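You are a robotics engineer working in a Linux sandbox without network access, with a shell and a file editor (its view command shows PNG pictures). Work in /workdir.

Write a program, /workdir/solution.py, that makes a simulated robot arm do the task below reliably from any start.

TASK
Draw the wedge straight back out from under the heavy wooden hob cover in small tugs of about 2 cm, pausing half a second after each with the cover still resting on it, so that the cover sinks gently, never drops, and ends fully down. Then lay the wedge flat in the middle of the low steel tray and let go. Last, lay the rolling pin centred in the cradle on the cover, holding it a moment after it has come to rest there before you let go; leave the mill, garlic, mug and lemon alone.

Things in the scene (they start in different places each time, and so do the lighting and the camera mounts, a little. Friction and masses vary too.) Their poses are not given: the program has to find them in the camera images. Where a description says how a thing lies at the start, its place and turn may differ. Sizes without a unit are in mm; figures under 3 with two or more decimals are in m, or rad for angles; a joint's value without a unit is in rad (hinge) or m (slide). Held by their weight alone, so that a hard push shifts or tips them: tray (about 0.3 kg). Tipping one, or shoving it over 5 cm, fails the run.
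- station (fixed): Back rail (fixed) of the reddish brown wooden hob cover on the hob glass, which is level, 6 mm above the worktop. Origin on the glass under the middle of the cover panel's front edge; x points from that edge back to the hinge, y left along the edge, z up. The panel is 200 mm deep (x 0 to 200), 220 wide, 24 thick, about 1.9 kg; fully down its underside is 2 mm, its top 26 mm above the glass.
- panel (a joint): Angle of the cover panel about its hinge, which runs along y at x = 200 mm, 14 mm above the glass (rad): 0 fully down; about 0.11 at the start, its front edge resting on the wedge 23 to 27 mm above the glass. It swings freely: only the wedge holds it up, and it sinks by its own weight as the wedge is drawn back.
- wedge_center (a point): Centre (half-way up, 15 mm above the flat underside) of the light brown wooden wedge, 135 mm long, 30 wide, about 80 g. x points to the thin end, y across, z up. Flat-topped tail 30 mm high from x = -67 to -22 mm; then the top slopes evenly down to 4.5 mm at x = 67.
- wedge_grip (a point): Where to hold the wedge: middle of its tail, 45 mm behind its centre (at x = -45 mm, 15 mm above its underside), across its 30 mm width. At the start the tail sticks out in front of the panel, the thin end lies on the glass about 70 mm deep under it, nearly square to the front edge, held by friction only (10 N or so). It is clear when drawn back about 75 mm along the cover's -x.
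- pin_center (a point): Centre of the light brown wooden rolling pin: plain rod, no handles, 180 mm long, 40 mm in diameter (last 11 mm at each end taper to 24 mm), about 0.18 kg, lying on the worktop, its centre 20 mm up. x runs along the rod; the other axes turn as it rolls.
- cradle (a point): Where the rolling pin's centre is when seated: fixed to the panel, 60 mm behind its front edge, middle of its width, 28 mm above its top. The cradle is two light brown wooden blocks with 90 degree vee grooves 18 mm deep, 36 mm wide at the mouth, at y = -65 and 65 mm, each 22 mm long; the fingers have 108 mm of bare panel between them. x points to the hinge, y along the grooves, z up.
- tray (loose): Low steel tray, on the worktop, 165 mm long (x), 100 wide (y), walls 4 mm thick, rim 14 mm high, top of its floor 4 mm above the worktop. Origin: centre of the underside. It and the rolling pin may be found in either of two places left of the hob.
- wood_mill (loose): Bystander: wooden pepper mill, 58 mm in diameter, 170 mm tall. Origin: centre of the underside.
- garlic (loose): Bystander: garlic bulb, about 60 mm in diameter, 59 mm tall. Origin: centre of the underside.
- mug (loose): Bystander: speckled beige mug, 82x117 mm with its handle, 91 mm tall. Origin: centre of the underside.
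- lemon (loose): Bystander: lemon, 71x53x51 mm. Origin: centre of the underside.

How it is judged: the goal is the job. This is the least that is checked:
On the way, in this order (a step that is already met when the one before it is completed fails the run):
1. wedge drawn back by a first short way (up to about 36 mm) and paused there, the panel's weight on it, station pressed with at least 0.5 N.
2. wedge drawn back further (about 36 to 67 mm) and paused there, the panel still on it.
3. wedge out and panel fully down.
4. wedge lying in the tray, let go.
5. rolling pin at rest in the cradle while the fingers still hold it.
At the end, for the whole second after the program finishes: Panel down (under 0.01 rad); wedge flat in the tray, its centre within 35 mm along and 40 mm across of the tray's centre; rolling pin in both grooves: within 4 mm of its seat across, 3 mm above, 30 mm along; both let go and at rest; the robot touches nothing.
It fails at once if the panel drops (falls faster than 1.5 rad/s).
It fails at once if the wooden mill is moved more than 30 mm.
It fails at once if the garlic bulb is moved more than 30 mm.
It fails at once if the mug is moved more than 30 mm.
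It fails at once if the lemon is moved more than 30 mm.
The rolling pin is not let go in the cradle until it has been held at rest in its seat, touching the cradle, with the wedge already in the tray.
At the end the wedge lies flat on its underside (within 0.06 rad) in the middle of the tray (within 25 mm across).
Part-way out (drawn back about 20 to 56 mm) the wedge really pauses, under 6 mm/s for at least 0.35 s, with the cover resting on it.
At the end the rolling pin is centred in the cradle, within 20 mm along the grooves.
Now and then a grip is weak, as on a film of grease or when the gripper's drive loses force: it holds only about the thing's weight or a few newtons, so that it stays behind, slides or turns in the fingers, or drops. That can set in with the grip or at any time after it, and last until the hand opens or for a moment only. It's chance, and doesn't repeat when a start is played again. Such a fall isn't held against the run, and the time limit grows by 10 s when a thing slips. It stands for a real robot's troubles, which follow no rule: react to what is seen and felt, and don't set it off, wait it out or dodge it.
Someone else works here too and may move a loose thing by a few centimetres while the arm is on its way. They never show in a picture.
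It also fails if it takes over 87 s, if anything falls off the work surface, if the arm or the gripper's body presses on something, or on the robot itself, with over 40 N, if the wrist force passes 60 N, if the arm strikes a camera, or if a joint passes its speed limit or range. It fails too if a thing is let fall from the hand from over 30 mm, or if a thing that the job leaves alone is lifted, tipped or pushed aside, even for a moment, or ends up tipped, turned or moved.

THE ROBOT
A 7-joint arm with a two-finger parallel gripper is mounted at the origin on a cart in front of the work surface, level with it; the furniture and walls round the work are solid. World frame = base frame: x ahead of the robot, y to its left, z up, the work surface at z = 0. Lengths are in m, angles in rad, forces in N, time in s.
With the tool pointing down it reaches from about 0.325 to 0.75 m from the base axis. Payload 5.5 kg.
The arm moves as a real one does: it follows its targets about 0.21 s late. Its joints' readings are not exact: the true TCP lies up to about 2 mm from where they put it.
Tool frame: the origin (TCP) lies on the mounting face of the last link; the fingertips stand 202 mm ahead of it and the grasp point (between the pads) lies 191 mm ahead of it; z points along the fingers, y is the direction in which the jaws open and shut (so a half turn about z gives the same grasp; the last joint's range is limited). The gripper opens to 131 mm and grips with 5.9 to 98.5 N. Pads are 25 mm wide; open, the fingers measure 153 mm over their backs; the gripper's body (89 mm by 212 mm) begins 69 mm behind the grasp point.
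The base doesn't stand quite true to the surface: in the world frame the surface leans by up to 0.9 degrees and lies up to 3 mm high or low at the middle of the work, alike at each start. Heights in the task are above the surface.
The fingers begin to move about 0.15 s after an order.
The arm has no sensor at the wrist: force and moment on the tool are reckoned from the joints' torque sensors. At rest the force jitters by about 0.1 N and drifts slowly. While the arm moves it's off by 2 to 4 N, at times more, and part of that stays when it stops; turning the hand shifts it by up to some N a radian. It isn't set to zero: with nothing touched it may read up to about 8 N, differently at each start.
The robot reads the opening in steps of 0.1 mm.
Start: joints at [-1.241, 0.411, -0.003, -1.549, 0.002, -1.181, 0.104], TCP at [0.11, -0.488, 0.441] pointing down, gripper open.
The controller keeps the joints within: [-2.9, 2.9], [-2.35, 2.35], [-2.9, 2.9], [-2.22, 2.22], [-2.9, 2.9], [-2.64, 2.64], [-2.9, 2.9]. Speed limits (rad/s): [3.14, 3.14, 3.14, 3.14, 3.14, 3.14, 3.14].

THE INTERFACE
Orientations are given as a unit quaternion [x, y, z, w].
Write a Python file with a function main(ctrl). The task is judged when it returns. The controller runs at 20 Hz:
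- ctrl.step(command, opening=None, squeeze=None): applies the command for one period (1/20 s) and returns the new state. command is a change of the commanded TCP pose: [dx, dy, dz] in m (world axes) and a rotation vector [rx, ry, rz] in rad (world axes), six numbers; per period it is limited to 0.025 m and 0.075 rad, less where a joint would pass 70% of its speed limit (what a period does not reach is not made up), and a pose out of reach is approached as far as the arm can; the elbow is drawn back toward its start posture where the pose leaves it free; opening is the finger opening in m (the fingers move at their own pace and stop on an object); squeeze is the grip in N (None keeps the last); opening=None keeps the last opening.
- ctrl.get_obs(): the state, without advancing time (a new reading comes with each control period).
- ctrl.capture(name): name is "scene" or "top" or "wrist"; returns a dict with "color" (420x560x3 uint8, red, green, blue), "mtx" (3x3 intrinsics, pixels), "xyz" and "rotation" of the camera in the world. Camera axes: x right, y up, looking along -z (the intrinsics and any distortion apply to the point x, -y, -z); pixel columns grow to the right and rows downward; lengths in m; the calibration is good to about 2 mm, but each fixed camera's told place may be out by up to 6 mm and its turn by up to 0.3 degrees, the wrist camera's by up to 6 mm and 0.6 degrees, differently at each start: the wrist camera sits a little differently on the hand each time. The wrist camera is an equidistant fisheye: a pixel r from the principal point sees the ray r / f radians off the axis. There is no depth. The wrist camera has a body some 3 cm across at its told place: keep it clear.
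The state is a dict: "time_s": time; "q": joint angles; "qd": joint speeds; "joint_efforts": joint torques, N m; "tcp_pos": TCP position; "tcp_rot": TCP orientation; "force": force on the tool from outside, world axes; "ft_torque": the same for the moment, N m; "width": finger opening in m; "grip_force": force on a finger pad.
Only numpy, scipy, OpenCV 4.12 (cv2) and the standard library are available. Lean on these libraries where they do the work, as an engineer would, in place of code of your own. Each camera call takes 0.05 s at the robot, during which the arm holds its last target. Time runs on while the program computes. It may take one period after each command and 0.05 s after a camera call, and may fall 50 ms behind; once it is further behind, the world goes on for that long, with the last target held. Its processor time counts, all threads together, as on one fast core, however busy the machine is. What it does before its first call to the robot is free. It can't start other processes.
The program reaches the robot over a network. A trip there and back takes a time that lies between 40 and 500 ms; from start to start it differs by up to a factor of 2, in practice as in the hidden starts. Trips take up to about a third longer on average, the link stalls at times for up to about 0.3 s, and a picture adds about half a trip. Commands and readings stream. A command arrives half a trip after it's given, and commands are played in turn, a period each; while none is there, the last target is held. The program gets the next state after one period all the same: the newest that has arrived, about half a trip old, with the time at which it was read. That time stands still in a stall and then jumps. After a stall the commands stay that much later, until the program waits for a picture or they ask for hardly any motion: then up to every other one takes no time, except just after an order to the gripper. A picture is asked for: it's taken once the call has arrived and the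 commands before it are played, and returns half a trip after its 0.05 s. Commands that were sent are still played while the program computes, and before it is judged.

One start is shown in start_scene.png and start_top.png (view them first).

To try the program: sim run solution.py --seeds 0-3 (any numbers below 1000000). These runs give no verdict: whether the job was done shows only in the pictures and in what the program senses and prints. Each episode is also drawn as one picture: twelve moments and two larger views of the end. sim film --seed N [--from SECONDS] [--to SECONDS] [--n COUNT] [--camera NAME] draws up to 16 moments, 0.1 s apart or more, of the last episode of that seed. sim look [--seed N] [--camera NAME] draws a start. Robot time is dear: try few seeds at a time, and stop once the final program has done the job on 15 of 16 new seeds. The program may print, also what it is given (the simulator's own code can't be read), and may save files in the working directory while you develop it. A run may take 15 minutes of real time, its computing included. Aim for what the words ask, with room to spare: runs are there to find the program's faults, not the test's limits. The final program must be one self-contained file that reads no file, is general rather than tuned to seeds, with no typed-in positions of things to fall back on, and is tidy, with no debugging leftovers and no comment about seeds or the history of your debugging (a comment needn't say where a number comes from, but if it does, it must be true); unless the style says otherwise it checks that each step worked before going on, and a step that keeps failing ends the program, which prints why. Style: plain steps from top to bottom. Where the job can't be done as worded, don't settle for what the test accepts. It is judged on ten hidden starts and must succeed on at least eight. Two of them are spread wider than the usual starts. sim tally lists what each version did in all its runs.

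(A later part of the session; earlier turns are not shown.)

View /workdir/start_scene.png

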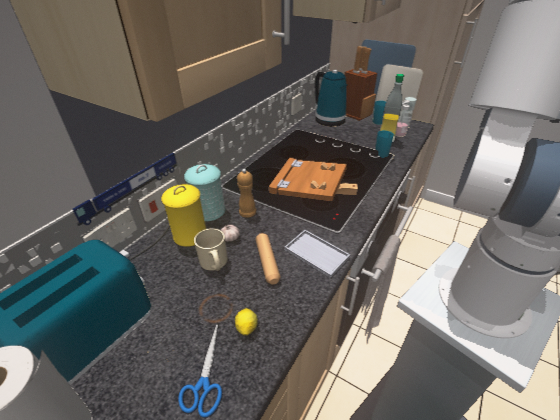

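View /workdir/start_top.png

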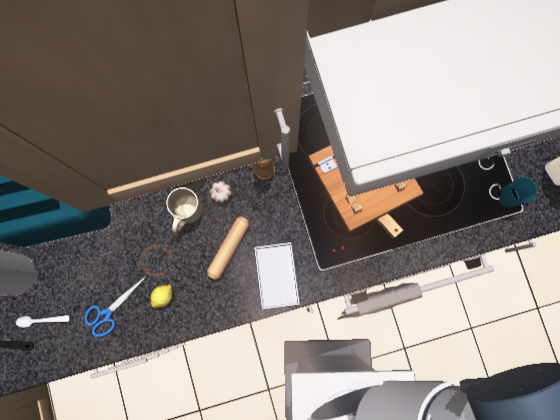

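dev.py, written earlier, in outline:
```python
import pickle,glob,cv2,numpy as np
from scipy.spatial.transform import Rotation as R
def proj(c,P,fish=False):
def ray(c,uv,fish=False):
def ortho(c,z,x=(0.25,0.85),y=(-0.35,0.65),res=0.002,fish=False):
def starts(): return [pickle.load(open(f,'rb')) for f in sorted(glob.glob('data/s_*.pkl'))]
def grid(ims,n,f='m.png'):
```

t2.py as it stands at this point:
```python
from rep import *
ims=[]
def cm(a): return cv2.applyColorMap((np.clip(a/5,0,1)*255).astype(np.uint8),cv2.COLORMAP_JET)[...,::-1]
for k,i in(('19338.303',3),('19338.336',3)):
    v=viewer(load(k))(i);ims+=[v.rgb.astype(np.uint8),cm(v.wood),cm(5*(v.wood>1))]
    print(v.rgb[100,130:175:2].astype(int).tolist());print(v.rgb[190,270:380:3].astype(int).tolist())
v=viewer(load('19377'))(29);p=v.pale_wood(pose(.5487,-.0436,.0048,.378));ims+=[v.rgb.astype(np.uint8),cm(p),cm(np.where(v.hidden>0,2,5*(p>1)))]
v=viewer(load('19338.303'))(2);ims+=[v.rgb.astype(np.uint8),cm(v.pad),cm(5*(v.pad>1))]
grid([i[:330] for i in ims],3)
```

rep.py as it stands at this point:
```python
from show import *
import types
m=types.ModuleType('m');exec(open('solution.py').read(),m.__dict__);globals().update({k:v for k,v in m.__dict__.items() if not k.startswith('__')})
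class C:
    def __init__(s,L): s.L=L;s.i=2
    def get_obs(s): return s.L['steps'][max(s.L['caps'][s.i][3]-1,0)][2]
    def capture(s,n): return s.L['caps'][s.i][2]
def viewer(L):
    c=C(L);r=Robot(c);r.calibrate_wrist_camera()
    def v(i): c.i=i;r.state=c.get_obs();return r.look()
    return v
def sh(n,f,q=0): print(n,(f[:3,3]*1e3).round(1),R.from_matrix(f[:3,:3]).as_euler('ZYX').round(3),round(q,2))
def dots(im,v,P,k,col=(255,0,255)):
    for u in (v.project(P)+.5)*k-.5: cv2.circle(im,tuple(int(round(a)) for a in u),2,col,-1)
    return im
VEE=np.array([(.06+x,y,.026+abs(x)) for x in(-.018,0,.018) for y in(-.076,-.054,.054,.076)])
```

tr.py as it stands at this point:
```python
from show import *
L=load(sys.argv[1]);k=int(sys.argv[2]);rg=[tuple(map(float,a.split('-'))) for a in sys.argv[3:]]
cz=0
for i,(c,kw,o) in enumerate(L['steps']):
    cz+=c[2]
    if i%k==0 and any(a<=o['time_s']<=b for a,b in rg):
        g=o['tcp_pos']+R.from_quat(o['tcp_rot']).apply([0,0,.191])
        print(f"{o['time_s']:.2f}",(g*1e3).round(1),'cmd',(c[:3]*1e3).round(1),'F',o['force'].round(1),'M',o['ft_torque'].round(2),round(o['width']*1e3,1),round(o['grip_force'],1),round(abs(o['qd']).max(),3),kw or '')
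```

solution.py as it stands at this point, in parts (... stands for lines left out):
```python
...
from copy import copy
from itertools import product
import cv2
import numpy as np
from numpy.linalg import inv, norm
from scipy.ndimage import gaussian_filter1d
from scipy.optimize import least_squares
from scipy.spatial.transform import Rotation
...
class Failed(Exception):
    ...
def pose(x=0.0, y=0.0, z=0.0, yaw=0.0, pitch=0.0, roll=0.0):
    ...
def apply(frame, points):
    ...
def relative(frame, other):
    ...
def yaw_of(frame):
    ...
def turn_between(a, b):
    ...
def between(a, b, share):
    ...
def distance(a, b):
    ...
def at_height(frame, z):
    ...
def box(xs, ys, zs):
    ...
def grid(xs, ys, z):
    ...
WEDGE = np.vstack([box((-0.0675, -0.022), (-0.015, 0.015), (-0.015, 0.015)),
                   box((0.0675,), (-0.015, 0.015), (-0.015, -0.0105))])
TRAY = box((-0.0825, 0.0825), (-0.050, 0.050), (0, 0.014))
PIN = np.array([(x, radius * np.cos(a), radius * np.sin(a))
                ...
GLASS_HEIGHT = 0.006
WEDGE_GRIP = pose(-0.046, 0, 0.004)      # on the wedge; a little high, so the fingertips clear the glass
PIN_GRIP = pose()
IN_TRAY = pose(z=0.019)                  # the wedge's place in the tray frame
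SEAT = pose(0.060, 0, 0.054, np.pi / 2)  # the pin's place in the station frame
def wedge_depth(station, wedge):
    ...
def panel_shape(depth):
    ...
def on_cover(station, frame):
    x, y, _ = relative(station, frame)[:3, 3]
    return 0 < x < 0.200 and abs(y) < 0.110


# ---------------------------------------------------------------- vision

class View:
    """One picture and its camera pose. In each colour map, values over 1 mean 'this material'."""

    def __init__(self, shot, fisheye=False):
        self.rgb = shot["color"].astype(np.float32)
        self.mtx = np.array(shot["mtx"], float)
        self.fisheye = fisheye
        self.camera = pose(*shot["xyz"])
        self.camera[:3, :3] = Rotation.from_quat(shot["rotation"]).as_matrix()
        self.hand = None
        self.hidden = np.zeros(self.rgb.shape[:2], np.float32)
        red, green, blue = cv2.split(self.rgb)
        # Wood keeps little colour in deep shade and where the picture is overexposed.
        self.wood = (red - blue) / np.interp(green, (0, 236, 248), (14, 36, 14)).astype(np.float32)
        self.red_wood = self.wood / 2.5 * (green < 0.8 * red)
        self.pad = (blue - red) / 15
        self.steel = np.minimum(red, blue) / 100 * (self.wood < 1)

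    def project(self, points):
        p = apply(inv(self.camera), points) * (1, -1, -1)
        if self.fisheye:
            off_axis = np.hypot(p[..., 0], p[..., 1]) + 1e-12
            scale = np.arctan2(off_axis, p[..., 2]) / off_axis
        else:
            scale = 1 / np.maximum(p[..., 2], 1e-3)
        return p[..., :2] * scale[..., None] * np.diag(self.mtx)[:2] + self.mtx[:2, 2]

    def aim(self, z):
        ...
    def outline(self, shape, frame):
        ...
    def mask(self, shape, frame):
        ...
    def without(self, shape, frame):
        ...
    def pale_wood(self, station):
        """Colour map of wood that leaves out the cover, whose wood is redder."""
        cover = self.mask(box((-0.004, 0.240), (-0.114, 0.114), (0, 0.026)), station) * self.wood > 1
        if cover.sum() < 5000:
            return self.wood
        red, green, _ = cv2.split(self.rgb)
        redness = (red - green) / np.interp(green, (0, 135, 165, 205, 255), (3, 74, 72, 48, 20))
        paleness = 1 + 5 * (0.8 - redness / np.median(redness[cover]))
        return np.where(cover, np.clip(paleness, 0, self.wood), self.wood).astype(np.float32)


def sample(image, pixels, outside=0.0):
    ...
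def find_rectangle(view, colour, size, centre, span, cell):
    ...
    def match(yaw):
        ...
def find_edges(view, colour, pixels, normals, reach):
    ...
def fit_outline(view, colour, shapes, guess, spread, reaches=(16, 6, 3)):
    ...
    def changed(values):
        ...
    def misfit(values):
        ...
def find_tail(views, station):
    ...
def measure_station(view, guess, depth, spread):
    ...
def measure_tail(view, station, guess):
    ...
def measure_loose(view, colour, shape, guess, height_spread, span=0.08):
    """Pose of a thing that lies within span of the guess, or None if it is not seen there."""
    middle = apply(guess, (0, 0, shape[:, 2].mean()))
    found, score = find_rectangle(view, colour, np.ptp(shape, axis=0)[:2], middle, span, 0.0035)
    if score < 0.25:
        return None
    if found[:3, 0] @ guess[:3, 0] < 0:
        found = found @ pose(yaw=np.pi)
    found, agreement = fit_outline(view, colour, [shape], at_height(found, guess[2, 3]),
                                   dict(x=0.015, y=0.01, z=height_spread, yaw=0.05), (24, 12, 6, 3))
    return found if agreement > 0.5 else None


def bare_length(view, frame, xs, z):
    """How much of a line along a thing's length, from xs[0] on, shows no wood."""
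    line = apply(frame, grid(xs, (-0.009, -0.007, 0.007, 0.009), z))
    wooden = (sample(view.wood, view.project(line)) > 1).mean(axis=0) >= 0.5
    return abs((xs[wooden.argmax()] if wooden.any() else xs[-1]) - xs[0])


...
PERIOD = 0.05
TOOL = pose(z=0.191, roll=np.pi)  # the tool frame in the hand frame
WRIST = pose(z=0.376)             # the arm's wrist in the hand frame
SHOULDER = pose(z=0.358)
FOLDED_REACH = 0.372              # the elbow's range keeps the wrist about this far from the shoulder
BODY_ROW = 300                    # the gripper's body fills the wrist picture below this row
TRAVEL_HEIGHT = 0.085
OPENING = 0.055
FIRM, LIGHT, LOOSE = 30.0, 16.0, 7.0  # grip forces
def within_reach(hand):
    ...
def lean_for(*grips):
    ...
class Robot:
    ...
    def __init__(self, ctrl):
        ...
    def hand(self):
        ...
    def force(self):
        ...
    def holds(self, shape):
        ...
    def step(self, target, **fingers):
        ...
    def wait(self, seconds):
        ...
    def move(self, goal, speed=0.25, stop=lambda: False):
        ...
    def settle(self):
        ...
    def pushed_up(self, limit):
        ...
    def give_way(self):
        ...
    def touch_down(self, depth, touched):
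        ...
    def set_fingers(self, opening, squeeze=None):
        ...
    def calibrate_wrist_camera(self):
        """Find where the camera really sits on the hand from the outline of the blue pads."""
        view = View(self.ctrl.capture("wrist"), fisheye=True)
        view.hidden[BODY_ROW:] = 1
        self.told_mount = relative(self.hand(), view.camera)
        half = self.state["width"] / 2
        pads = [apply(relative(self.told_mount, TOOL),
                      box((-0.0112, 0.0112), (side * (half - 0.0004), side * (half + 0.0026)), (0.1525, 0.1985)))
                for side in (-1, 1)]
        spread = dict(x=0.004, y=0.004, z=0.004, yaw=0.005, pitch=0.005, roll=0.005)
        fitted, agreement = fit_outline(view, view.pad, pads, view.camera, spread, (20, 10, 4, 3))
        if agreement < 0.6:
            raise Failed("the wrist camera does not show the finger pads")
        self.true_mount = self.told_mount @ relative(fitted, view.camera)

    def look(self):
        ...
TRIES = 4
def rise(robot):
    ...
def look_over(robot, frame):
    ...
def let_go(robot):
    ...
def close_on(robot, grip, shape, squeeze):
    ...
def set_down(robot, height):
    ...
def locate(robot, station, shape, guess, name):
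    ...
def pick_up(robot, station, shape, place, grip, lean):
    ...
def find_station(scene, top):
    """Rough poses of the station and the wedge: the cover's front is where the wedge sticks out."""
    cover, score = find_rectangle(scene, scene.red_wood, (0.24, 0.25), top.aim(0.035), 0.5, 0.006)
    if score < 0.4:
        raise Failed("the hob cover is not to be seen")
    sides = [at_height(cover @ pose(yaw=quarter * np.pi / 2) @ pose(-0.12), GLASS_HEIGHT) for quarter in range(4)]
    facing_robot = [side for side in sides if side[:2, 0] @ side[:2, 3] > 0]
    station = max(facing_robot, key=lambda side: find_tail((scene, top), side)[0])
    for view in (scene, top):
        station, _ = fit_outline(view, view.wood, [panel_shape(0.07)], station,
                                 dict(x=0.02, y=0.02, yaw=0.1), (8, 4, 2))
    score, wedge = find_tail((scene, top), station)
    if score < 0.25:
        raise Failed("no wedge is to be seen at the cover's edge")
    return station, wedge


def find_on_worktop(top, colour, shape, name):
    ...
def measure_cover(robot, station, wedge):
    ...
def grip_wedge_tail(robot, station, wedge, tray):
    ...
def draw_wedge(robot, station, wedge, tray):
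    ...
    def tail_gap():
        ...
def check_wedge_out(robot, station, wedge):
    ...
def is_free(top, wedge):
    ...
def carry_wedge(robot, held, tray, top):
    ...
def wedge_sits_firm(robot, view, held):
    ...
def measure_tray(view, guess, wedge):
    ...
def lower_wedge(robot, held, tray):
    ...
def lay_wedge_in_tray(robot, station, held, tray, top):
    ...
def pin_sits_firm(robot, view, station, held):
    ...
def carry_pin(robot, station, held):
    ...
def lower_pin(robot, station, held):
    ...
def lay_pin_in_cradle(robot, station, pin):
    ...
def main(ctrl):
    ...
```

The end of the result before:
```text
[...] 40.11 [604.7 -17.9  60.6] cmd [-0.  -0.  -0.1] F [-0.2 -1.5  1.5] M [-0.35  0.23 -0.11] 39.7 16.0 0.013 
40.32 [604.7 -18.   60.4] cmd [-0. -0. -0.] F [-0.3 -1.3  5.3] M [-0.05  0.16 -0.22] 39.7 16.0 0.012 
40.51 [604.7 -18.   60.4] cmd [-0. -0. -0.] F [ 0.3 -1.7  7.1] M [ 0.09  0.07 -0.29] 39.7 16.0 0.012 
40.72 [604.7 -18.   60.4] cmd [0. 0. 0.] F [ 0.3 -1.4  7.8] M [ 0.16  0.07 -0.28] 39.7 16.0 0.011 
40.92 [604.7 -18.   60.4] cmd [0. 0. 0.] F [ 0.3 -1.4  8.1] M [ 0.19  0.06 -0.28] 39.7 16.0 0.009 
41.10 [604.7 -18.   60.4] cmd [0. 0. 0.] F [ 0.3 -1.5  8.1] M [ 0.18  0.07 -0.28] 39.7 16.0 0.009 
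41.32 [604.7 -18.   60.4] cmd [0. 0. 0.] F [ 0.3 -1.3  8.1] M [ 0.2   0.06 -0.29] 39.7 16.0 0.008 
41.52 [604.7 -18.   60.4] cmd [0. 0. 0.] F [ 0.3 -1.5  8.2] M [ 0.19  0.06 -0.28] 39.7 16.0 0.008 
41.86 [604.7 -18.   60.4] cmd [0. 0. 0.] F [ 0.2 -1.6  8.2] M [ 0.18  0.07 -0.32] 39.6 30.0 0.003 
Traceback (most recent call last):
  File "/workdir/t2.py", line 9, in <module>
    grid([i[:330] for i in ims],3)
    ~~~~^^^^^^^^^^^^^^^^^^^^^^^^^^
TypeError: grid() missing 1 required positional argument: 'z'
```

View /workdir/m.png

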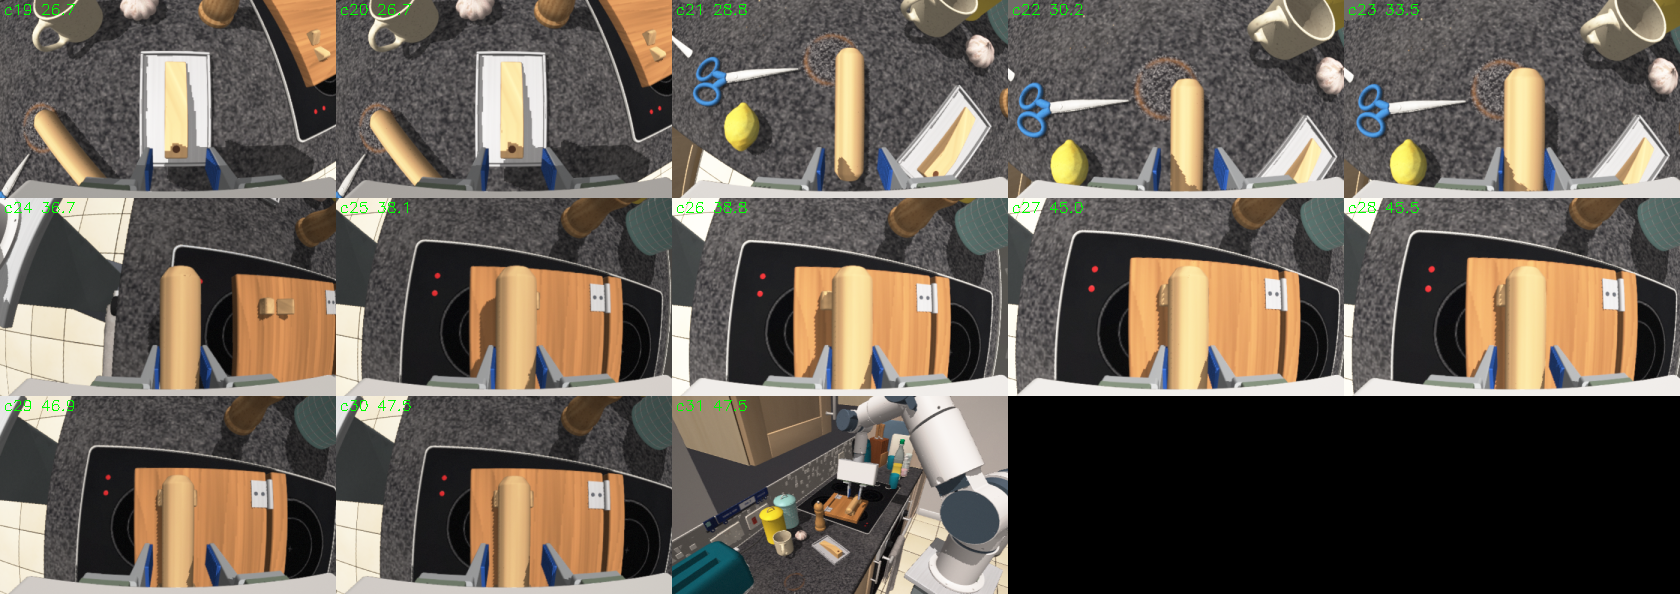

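```bash
cd /workdir; echo "from dev import grid as mosaic" >> rep.py; sed -i 's/^grid(/mosaic(/; /print(v.rgb/d' t2.py; cat >> t2.py <<'E'
L=load('19367');r=Robot(C(L));p=L['steps'][0][2]['tcp_pos'].copy()
for i,(c,k,o) in enumerate(L['steps']):
    p+=c[:3];r.state=o
    if abs(o['qd']).max()>1.3 or i%16==0: print(f"{o['time_s']:.2f}",((o['tcp_pos']-p)*1e3).round(1),o['q'].round(2),abs(o['qd']).max().round(2),abs(o['qd']).argmax(),distance(r.hand()@WRIST,SHOULDER).round(3))
E
python3 t2.py
```

View /workdir/m.png

```text
0.62 [0. 0. 0.] [-1.24  0.41 -0.   -1.55  0.   -1.18  0.1 ] 0.0 6 0.567
1.42 [-41.6 -52.2  20.9] [-1.14  0.33  0.02 -1.73  0.02 -1.05 -0.03] 0.55 3 0.516
2.22 [-50.8 -57.7  29.9] [-0.73  0.23  0.19 -2.11  0.1  -0.66 -0.41] 0.57 0 0.409
3.02 [-9.2 -7.9  5.1] [-0.42  0.41  0.29 -2.08  0.07 -0.46 -0.66] 0.18 6 0.43
4.00 [-17.8   5.2  22. ] [-0.38  0.49  0.25 -2.01  0.11 -0.46 -0.81] 0.5 6 0.445
4.92 [-2.  -1.1  7.4] [-0.38  0.57  0.25 -1.94  0.14 -0.47 -0.97] 0.06 2 0.464
5.72 [-1.  -0.1  0.8] [-0.34  0.65  0.2  -1.92  0.18 -0.41 -1.01] 0.06 4 0.465
6.63 [3.1 1.4 0.3] [-0.31  0.66  0.17 -1.9   0.22 -0.42 -1.05] 0.05 6 0.465
7.42 [4.1 2.6 0. ] [-0.32  0.65  0.15 -1.92  0.27 -0.42 -1.11] 0.05 6 0.454
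8.40 [1.6 0.9 0.2] [-0.31  0.65  0.13 -1.92  0.29 -0.42 -1.14] 0.02 6 0.451
9.21 [ 4.1  2.7 -0.2] [-0.33  0.64  0.12 -1.94  0.32 -0.42 -1.19] 0.05 6 0.441
10.12 [ 2.4  1.2 -0.2] [-0.33  0.64  0.1  -1.94  0.34 -0.42 -1.21] 0.02 6 0.438
10.93 [ 3.7  2.6 -0.5] [-0.35  0.63  0.1  -1.97  0.37 -0.42 -1.27] 0.05 6 0.428
11.92 [ 0.8  0.4 -0.5] [-0.35  0.64  0.08 -1.97  0.38 -0.42 -1.28] 0.01 2 0.425
12.72 [ 4.4  1.1 -0.8] [-0.34  0.64  0.07 -1.97  0.38 -0.42 -1.29] 0.02 2 0.423
13.53 [ 1.7 -0.2 -1.4] [-0.34  0.63  0.05 -1.98  0.38 -0.42 -1.31] 0.02 2 0.417
14.32 [-0.1 -0.6 -1.2] [-0.34  0.63  0.04 -1.99  0.39 -0.42 -1.31] 0.01 2 0.416
15.47 [-0.6 -1.2 -2.5] [-0.29  0.52 -0.01 -1.96  0.35 -0.57 -1.25] 0.08 5 0.423
16.39 [  4.  -29.1   0.6] [-0.02  0.48 -0.1  -2.05  0.39 -0.46 -0.96] 0.25 6 0.382
17.31 [  4.3 -46.4   0.8] [ 0.39  0.52 -0.25 -2.04  0.41 -0.4  -0.52] 0.7 6 0.371
18.23 [ 13.4 -27.    0.3] [ 0.87  0.62 -0.44 -1.99  0.44 -0.39 -0.01] 0.75 6 0.371
19.26 [-0.5 -2.  -0.4] [ 1.2   0.75 -0.54 -1.86  0.42 -0.49  0.49] 0.15 6 0.409
20.18 [  4.1 -12.3  19.5] [ 1.19  0.76 -0.47 -1.88  0.35 -0.43  0.59] 0.19 1 0.412
20.98 [-1.3 -0.1 -1. ] [ 1.19  0.79 -0.41 -1.9   0.3  -0.38  0.67] 0.08 4 0.414
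21.94 [-0.5  0.4  5.2] [ 1.17  0.79 -0.37 -1.92  0.25 -0.34  0.72] 0.07 5 0.413
22.74 [-0.8 -0.1  1.7] [ 1.15  0.8  -0.35 -1.93  0.22 -0.32  0.75] 0.04 4 0.412
23.54 [ 0.2  0.2 -0.3] [ 1.15  0.8  -0.34 -1.94  0.19 -0.31  0.78] 0.03 4 0.413
24.33 [  1.7  -0.9 -16. ] [ 1.16  0.73 -0.36 -1.94  0.15 -0.38  0.8 ] 0.24 5 0.415
25.13 [-0.4 -0.2  0. ] [ 1.27  0.66 -0.43 -1.96  0.11 -0.42  0.89] 0.03 6 0.406
26.22 [  9.9 -31.7   1.4] [ 1.43  0.74 -0.41 -1.78  0.07 -0.56  1.11] 0.4 3 0.469
27.13 [-17.7  -0.7   7.8] [ 1.44  0.76 -0.37 -1.72  0.01 -0.61  1.21] 0.05 0 0.492
27.93 [-1.8  0.1  0.7] [ 1.29  0.82 -0.3  -1.65 -0.04 -0.59  1.19] 0.04 4 0.52
28.84 [-0.6  0.2 15.8] [ 1.27  0.85 -0.28 -1.67 -0.06 -0.54  1.22] 0.14 5 0.517
29.65 [-0.8 -0.1  0.2] [ 1.26  0.89 -0.26 -1.68 -0.08 -0.49  1.24] 0.02 4 0.515
30.45 [ -1.8  -2.4 -34.9] [ 1.26  0.84 -0.26 -1.68 -0.09 -0.54  1.24] 0.3 5 0.516
31.38 [-7.8 42.   0.5] [ 1.21  0.71 -0.23 -1.76 -0.13 -0.55  1.1 ] 0.61 6 0.497
31.77 [-15.1  67.8   0.9] [ 1.02  0.59 -0.15 -1.97 -0.16 -0.38  0.73] 1.31 6 0.441
31.82 [-15.5  67.6   0.9] [ 0.97  0.56 -0.13 -2.   -0.16 -0.36  0.65] 1.42 6 0.433
31.87 [-17.   71.6   0.8] [ 0.93  0.54 -0.11 -2.03 -0.17 -0.35  0.59] 1.52 6 0.427
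31.93 [-17.4  70.7   0.8] [ 0.86  0.52 -0.07 -2.06 -0.17 -0.33  0.5 ] 1.66 6 0.419
31.98 [-18.2  71.9   0.9] [ 0.8   0.5  -0.04 -2.09 -0.17 -0.31  0.41] 1.8 6 0.413
32.02 [-18.7  72.9   1. ] [ 0.73  0.48  0.   -2.11 -0.16 -0.3   0.32] 1.92 6 0.408
32.08 [-19.6  73.7   1.1] [ 0.66  0.46  0.04 -2.14 -0.15 -0.3   0.22] 2.02 6 0.403
32.12 [-20.6  74.7   1.1] [ 0.59  0.44  0.08 -2.16 -0.13 -0.3   0.12] 2.08 6 0.399
32.17 [-21.5  76.3   1.3] [ 0.51  0.42  0.12 -2.17 -0.11 -0.3   0.01] 2.12 6 0.396
32.22 [-22.8  80.7   1.7] [ 0.46  0.41  0.16 -2.18 -0.09 -0.3  -0.07] 2.15 6 0.395
32.27 [-23.3  80.5   1.9] [ 0.38  0.4   0.2  -2.19 -0.06 -0.31 -0.2 ] 2.17 6 0.394
32.33 [-24.6  82.1   1.8] [ 0.31  0.39  0.23 -2.2  -0.03 -0.32 -0.31] 2.18 6 0.394
32.38 [-25.5  83.3   1.8] [ 0.24  0.38  0.27 -2.2  -0.01 -0.34 -0.42] 2.18 6 0.394
32.42 [-26.2  83.7   1.7] [ 0.16  0.37  0.31 -2.2   0.02 -0.36 -0.53] 2.18 6 0.396
32.48 [-26.8  83.3   1.5] [ 0.09  0.37  0.35 -2.2   0.04 -0.38 -0.64] 2.16 6 0.399
32.52 [-29.2  84.2   0.8] [ 0.03  0.37  0.37 -2.2   0.05 -0.4  -0.72] 2.11 6 0.401
32.58 [-29.7  79.8   0.3] [-0.05  0.37  0.41 -2.19  0.07 -0.43 -0.85] 2.03 6 0.405
32.62 [-30.2  80.3   1.4] [-0.1   0.37  0.43 -2.18  0.07 -0.45 -0.93] 1.95 6 0.409
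32.67 [-28.2  76.2   3.2] [-0.16  0.37  0.45 -2.17  0.08 -0.49 -1.04] 1.83 6 0.416
32.73 [-27.8  74.1   3.6] [-0.21  0.38  0.47 -2.15  0.08 -0.52 -1.13] 1.72 6 0.423
32.77 [-27.5  71.8   3.7] [-0.26  0.38  0.48 -2.13  0.08 -0.55 -1.21] 1.62 6 0.43
32.83 [-27.2  69.8   3.6] [-0.3   0.39  0.49 -2.12  0.08 -0.58 -1.29] 1.52 6 0.437
32.88 [-26.9  67.7   3.4] [-0.33  0.41  0.5  -2.1   0.08 -0.61 -1.36] 1.42 6 0.444
32.92 [-27.   67.1   3.4] [-0.36  0.41  0.51 -2.08  0.08 -0.63 -1.42] 1.34 6 0.45
32.98 [-25.4  62.4   3.4] [-0.39  0.43  0.51 -2.05  0.07 -0.67 -1.5 ] 1.24 6 0.459
33.88 [-10.2  11.6   1.9] [-0.54  0.57  0.49 -1.79 -0.04 -0.95 -2.06] 0.09 6 0.542
34.68 [-31.2   1.1   0.5] [-0.43  0.66  0.45 -1.62  0.02 -0.94 -2.08] 0.3 3 0.584
35.60 [-4.8 14.7  0. ] [-0.37  0.71  0.41 -1.51  0.06 -0.93 -2.1 ] 0.07 2 0.604
36.40 [-5.1 14.8 -0. ] [-0.33  0.72  0.36 -1.49  0.1  -0.94 -2.13] 0.05 2 0.604
37.32 [-5.6 16.2  0.8] [-0.33  0.77  0.34 -1.45  0.1  -0.95 -2.21] 0.07 6 0.612
38.12 [-5.2 14.7  1.4] [-0.32  0.78  0.31 -1.44  0.11 -0.95 -2.23] 0.03 2 0.612
38.92 [-5.1 14.7  1.5] [-0.31  0.79  0.29 -1.43  0.13 -0.95 -2.24] 0.02 2 0.612
39.72 [-4.8 14.8 -0.1] [-0.3   0.8   0.28 -1.43  0.14 -0.94 -2.25] 0.01 2 0.611
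40.51 [-4.4 14.8  0.6] [-0.29  0.8   0.26 -1.42  0.15 -0.94 -2.26] 0.01 2 0.611
41.32 [-4.4 14.8  0.6] [-0.29  0.8   0.26 -1.42  0.16 -0.94 -2.27] 0.01 2 0.611
42.38 [ -5.3  14.8 -11.5] [-0.28  0.8   0.25 -1.42  0.16 -0.95 -2.27] 0.01 5 0.611
43.17 [-18.1   7.8   2. ] [-0.25  0.77  0.25 -1.3   0.1  -1.14 -2.16] 0.57 5 0.642
```

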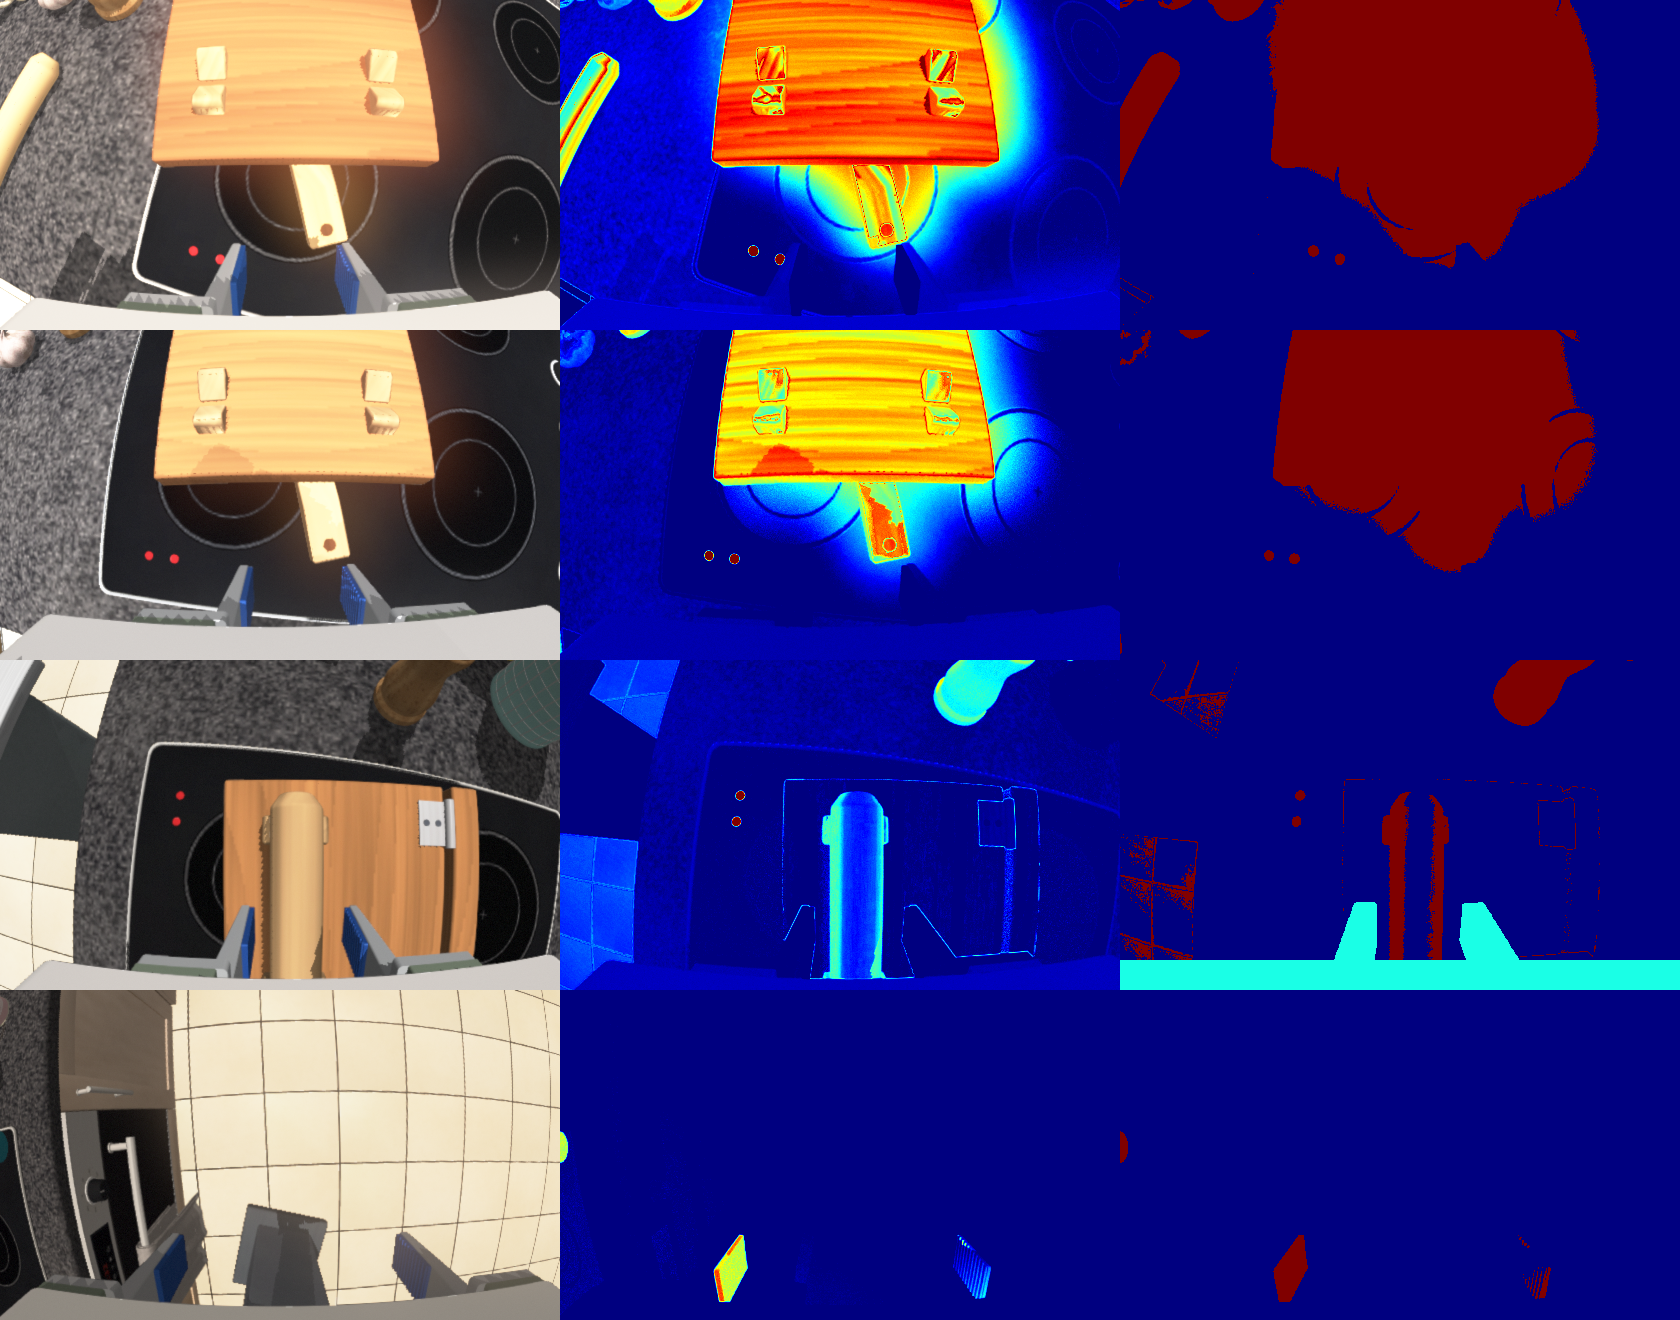

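```bash
cd /workdir; cat > ed.py <<'E'
s=open('solution.py').read()
def rep(a,b):
    global s
    assert s.count(a)==1,(s.count(a),a); s=s.replace(a,b)
def cut(a,b,new):
    global s
    i=s.index(a);j=s.index(b,i);s=s[:i]+new+s[j:]
def save(): open('solution.py','w').write(s)
E
python3 - <<'E'
from ed import *
rep('''class View:
''','''# Light for each pixel value: a gamma curve whose highlights roll off.
LIGHT_LEVELS = np.where(np.arange(256) < 215, (np.arange(256) / 255) ** 2.2,
                        np.interp(np.arange(256), (215, 230, 240, 247, 251, 255),
                                  (0.687, 0.85, 1.05, 1.28, 1.5, 2.0))).astype(np.float32)


def find_glow(light):
    """The orange glow that overexposed wood spreads round itself: redness without sharp edges."""
    small = cv2.resize(light, None, fx=0.5, fy=0.5, interpolation=cv2.INTER_AREA)
    redness = np.maximum(small[..., 0] - small[..., 2], 0)
    glaring = ((small[..., 0] > 1.1) & (redness > 0.5)).astype(np.float32)
    glow = np.sqrt(np.minimum(redness, 0.8 * cv2.GaussianBlur(glaring, None, 16)))
    for _ in range(40):
        glow = np.minimum(glow, cv2.erode(glow, None) + 0.016)
    return cv2.resize(glow, light.shape[1::-1]) ** 2


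class View:
''')
rep('''        self.rgb = shot["color"].astype(np.float32)
''','')
cut("        self.hidden = np.zeros(self.rgb","    def project",'''        light = LIGHT_LEVELS[shot["color"]]
        glow = find_glow(light)
        self.rgb = 255 * np.maximum(light - glow[..., None] * np.float32((1.1, 0.45, 0.1)), 0) ** np.float32(1 / 2.2)
        self.hidden = np.zeros_like(glow)
        red, green, blue = cv2.split(self.rgb)
        self.wood = (red - blue) / (12 + 0.12 * red + 25 * np.sqrt(glow))
        self.red_wood = self.wood / 2 * (green < 0.75 * red)
        self.steel = np.minimum(red, blue) / 100 * (self.wood < 1)

''')
cut("        redness = (red - green) /","        return np.where(cover",'''        yellowness = green / (red + 1)
        paleness = 1 + 12 * (yellowness / np.median(yellowness[cover]) - 1.075)
''')
rep('''        fitted, agreement = fit_outline(view, view.pad, pads''','''        blue = cv2.morphologyEx(view.rgb[..., 2] - view.rgb[..., 0] + 3, cv2.MORPH_CLOSE, np.ones((1, 5))) / 12
        fitted, agreement = fit_outline(view, blue, pads''')
cut("    if score < 0.25:\n        return None","def bare_length",'''    starts = [guess] + [at_height(facing_like(guess, found), guess[2, 3])] * (score > 0.2)
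    spread = dict(x=0.015, y=0.01, z=height_spread, yaw=0.05)
    found, agreement = max((fit_outline(view, colour, [shape], start, spread, (24, 12, 6, 3)) for start in starts),
                           key=lambda fit: fit[1])
    return found if agreement > 0.55 else None


''')
rep('''def box(''','''def facing_like(other, frame):
    """The frame, given a half turn if its x points against the other's."""
    return frame if frame[:3, 0] @ other[:3, 0] >= 0 else frame @ pose(yaw=np.pi)


def box(''')
save()
E
cat > t2.py <<'E'
from rep import *
import time
ims=[]
def cm(a): return cv2.applyColorMap((np.clip(a/4,0,1)*255).astype(np.uint8),cv2.COLORMAP_JET)[...,::-1]
_fo=m.fit_outline
def fo(*a,**k):
    r=_fo(*a,**k);sh('  fit',*r);return r
m.fit_outline=fo
for k,i in(('19338.303',3),('19338.336',3),('18831',3)):
    L=load(k);st,w=find_station(View(L['caps'][0][2]),View(L['caps'][1][2]));V=viewer(L)
    for i in ((6,3) if k!='18831' else (3,)):
        t=time.process_time();v=V(i);print(k,i,time.process_time()-t)
        f=measure_station(v,st,.07,dict(x=0.01, y=0.01, z=0.003, yaw=0.05));measure_tail(v,f,w)
    ims+=[np.clip(v.rgb,0,255).astype(np.uint8),cm(v.wood),cm(5*(v.wood>1))]
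for k,i,st in(('19377',29,pose(.5487,-.0436,.0048,.378)),('18831',30,pose(.595,-.006,.0051,.473)),('19367',29,pose(.551,-.0442,.0044,.475))):
    v=viewer(load(k))(i);p=v.pale_wood(st);ims+=[np.clip(v.rgb,0,255).astype(np.uint8),cm(p),cm(np.where(v.hidden>0,2,5*(p>1)))];measure_loose(v,p,PIN,st@SEAT,.003)
mosaic([i[:310] for i in ims],3)
m.fit_outline=_fo
for s in starts():
    sc,tp=View(s['scene']),View(s['top']);st,w=find_station(sc,tp);sh('st',st,find_tail((sc,tp),st)[0])
    print([round(find_rectangle(v,c,z,tp.aim(h),.45,.005)[1],2) for v,c,z,h in((sc,sc.red_wood,(.24,.25),.035),(tp,tp.steel,(.165,.1),.007),(tp,tp.wood,(.18,.04),.02))],end='')
    class K:
        get_obs=lambda _:s['obs']
        capture=lambda _,n:s[n]
    m.fit_outline=fo;Robot(K()).calibrate_wrist_camera();m.fit_outline=_fo
E
python3 t2.py
```

View /workdir/m.png

```text
  fit [575.   -0.2   6. ] [0.551 0.    0.   ] 0.68
  fit [570.4   3.8   6. ] [0.547 0.    0.   ] 0.44
  fit [ 143.1 -561.2  423.2] [-2.919  0.002 -0.275] 0.88
19338.303 6 0.00934515299999994
  fit [575.1  -4.2   5.3] [0.549 0.    0.   ] 0.93
  fit [581.8 -10.5  20.3] [0.78 0.   0.  ] 1.0
  fit [581.8 -10.5  20.3] [0.78 0.   0.  ] 1.0
19338.303 3 0.00928991400000001
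  fit [574.4  -4.2   5.3] [0.55 0.   0.  ] 0.94
  fit [578.7 -13.6  20.3] [0.781 0.    0.   ] 0.78
  fit [578.7 -13.5  20.3] [0.782 0.    0.   ] 0.79
  fit [572.5 -67.6   6. ] [0.378 0.    0.   ] 0.67
  fit [564.  -64.2   6. ] [0.371 0.    0.   ] 0.51
  fit [ 140.3 -565.4  417.8] [-2.914  0.001 -0.274] 0.91
19338.336 6 0.009818254000000026
  fit [571.  -66.7   5.2] [0.375 0.    0.   ] 0.93
  fit [579.8 -78.8  20.2] [0.571 0.    0.   ] 1.0
  fit [579.8 -78.8  20.2] [0.571 0.    0.   ] 1.0
19338.336 3 0.00802111300000008
  fit [570.4 -66.4   5.1] [0.375 0.    0.   ] 0.94
  fit [579.9 -78.4  20.1] [0.571 0.    0.   ] 1.0
  fit [579.9 -78.4  20.1] [0.571 0.    0.   ] 1.0
  fit [588.4  -6.1   6. ] [0.467 0.    0.   ] 0.67
  fit [598.4  -4.6   6. ] [0.468 0.    0.   ] 0.43
  fit [ 137.1 -561.7  424. ] [-2.916  0.005 -0.274] 1.0
18831 3 0.008362743000000172
  fit [594.8  -5.2   5.6] [0.473 0.    0.   ] 0.94
  fit [592.5   6.4  20.6] [0.697 0.    0.   ] 1.0
  fit [592.5   6.4  20.6] [0.697 0.    0.   ] 1.0
  fit [ 138.5 -560.1  421.6] [-2.923 -0.005 -0.274] 1.0
  fit [604.3 -20.7  57.3] [1.947 0.    0.   ] 0.87
  fit [604.3 -20.7  57.3] [1.947 0.    0.   ] 0.87
  fit [ 137.1 -561.7  424. ] [-2.916  0.005 -0.274] 1.0
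  fit [648.7  19.5  63.8] [2.043 0.    0.   ] 0.87
  fit [648.7  19.5  63.8] [2.043 0.    0.   ] 0.87
  fit [ 139.3 -564.8  424.6] [-2.918  0.004 -0.274] 1.0
  fit [604.8 -17.5  62.4] [2.046 0.    0.   ] 0.87
  fit [604.8 -17.5  62.4] [2.046 0.    0.   ] 0.87
st [552.2 -48.1   6. ] [0.478 0.    0.   ] 0.73
[0.72, 0.87, 0.9]  fit [ 139.2 -564.9  424.6] [-2.918  0.004 -0.274] 1.0
st [570.4   3.8   6. ] [0.547 0.    0.   ] 0.7
[0.63, 0.87, 0.91]  fit [ 143.2 -561.   423.3] [-2.919  0.001 -0.274] 0.87
st [598.4  -4.6   6. ] [0.468 0.    0.   ] 0.73
[0.77, 0.87, 0.94]  fit [ 137.  -561.7  424. ] [-2.916  0.005 -0.274] 1.0
st [554.4 -40.3   6. ] [0.375 0.    0.   ] 0.62
[0.64, 0.93, 0.93]  fit [ 138.5 -560.1  421.6] [-2.923 -0.005 -0.274] 1.0
st [564.  -64.2   6. ] [0.371 0.    0.   ] 0.64
[0.72, 0.87, 0.92]  fit [ 140.4 -565.4  417.8] [-2.914  0.001 -0.274] 0.91
st [589.3 -11.9   6. ] [0.413 0.    0.   ] 0.66
[0.67, 0.87, 0.87]  fit [ 139.3 -568.5  420. ] [-2.924 -0.002 -0.272] 0.85
st [ 563.7 -158.9    6. ] [0.434 0.    0.   ] 0.71
[0.72, 0.84, 0.94]  fit [ 138.3 -564.5  426.7] [-2.917  0.    -0.274] 1.0
st [584.2  -6.4   6. ] [0.405 0.    0.   ] 0.7
[0.69, 0.85, 0.9]  fit [ 142.2 -564.   423.6] [-2.914 -0.002 -0.277] 1.0
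st [588.1 -57.3   6. ] [0.387 0.    0.   ] 0.64
[0.71, 0.87, 0.93]  fit [ 142.5 -560.2  419.4] [-2.917  0.004 -0.274] 1.0
st [563.9  -4.1   6. ] [0.516 0.    0.   ] 0.64
[0.67, 0.87, 0.86]  fit [ 142.1 -562.3  423.7] [-2.924 -0.007 -0.274] 1.0
st [602.4 -38.3   6. ] [0.513 0.    0.   ] 0.7
[0.65, 0.86, 0.91]  fit [ 137.9 -564.5  424.1] [-2.921 -0.004 -0.271] 0.98
st [545.8 -28.5   6. ] [0.364 0.    0.   ] 0.72
[0.73, 0.91, 0.86]  fit [ 138.7 -559.9  420.3] [-2.919 -0.01  -0.275] 1.0
```

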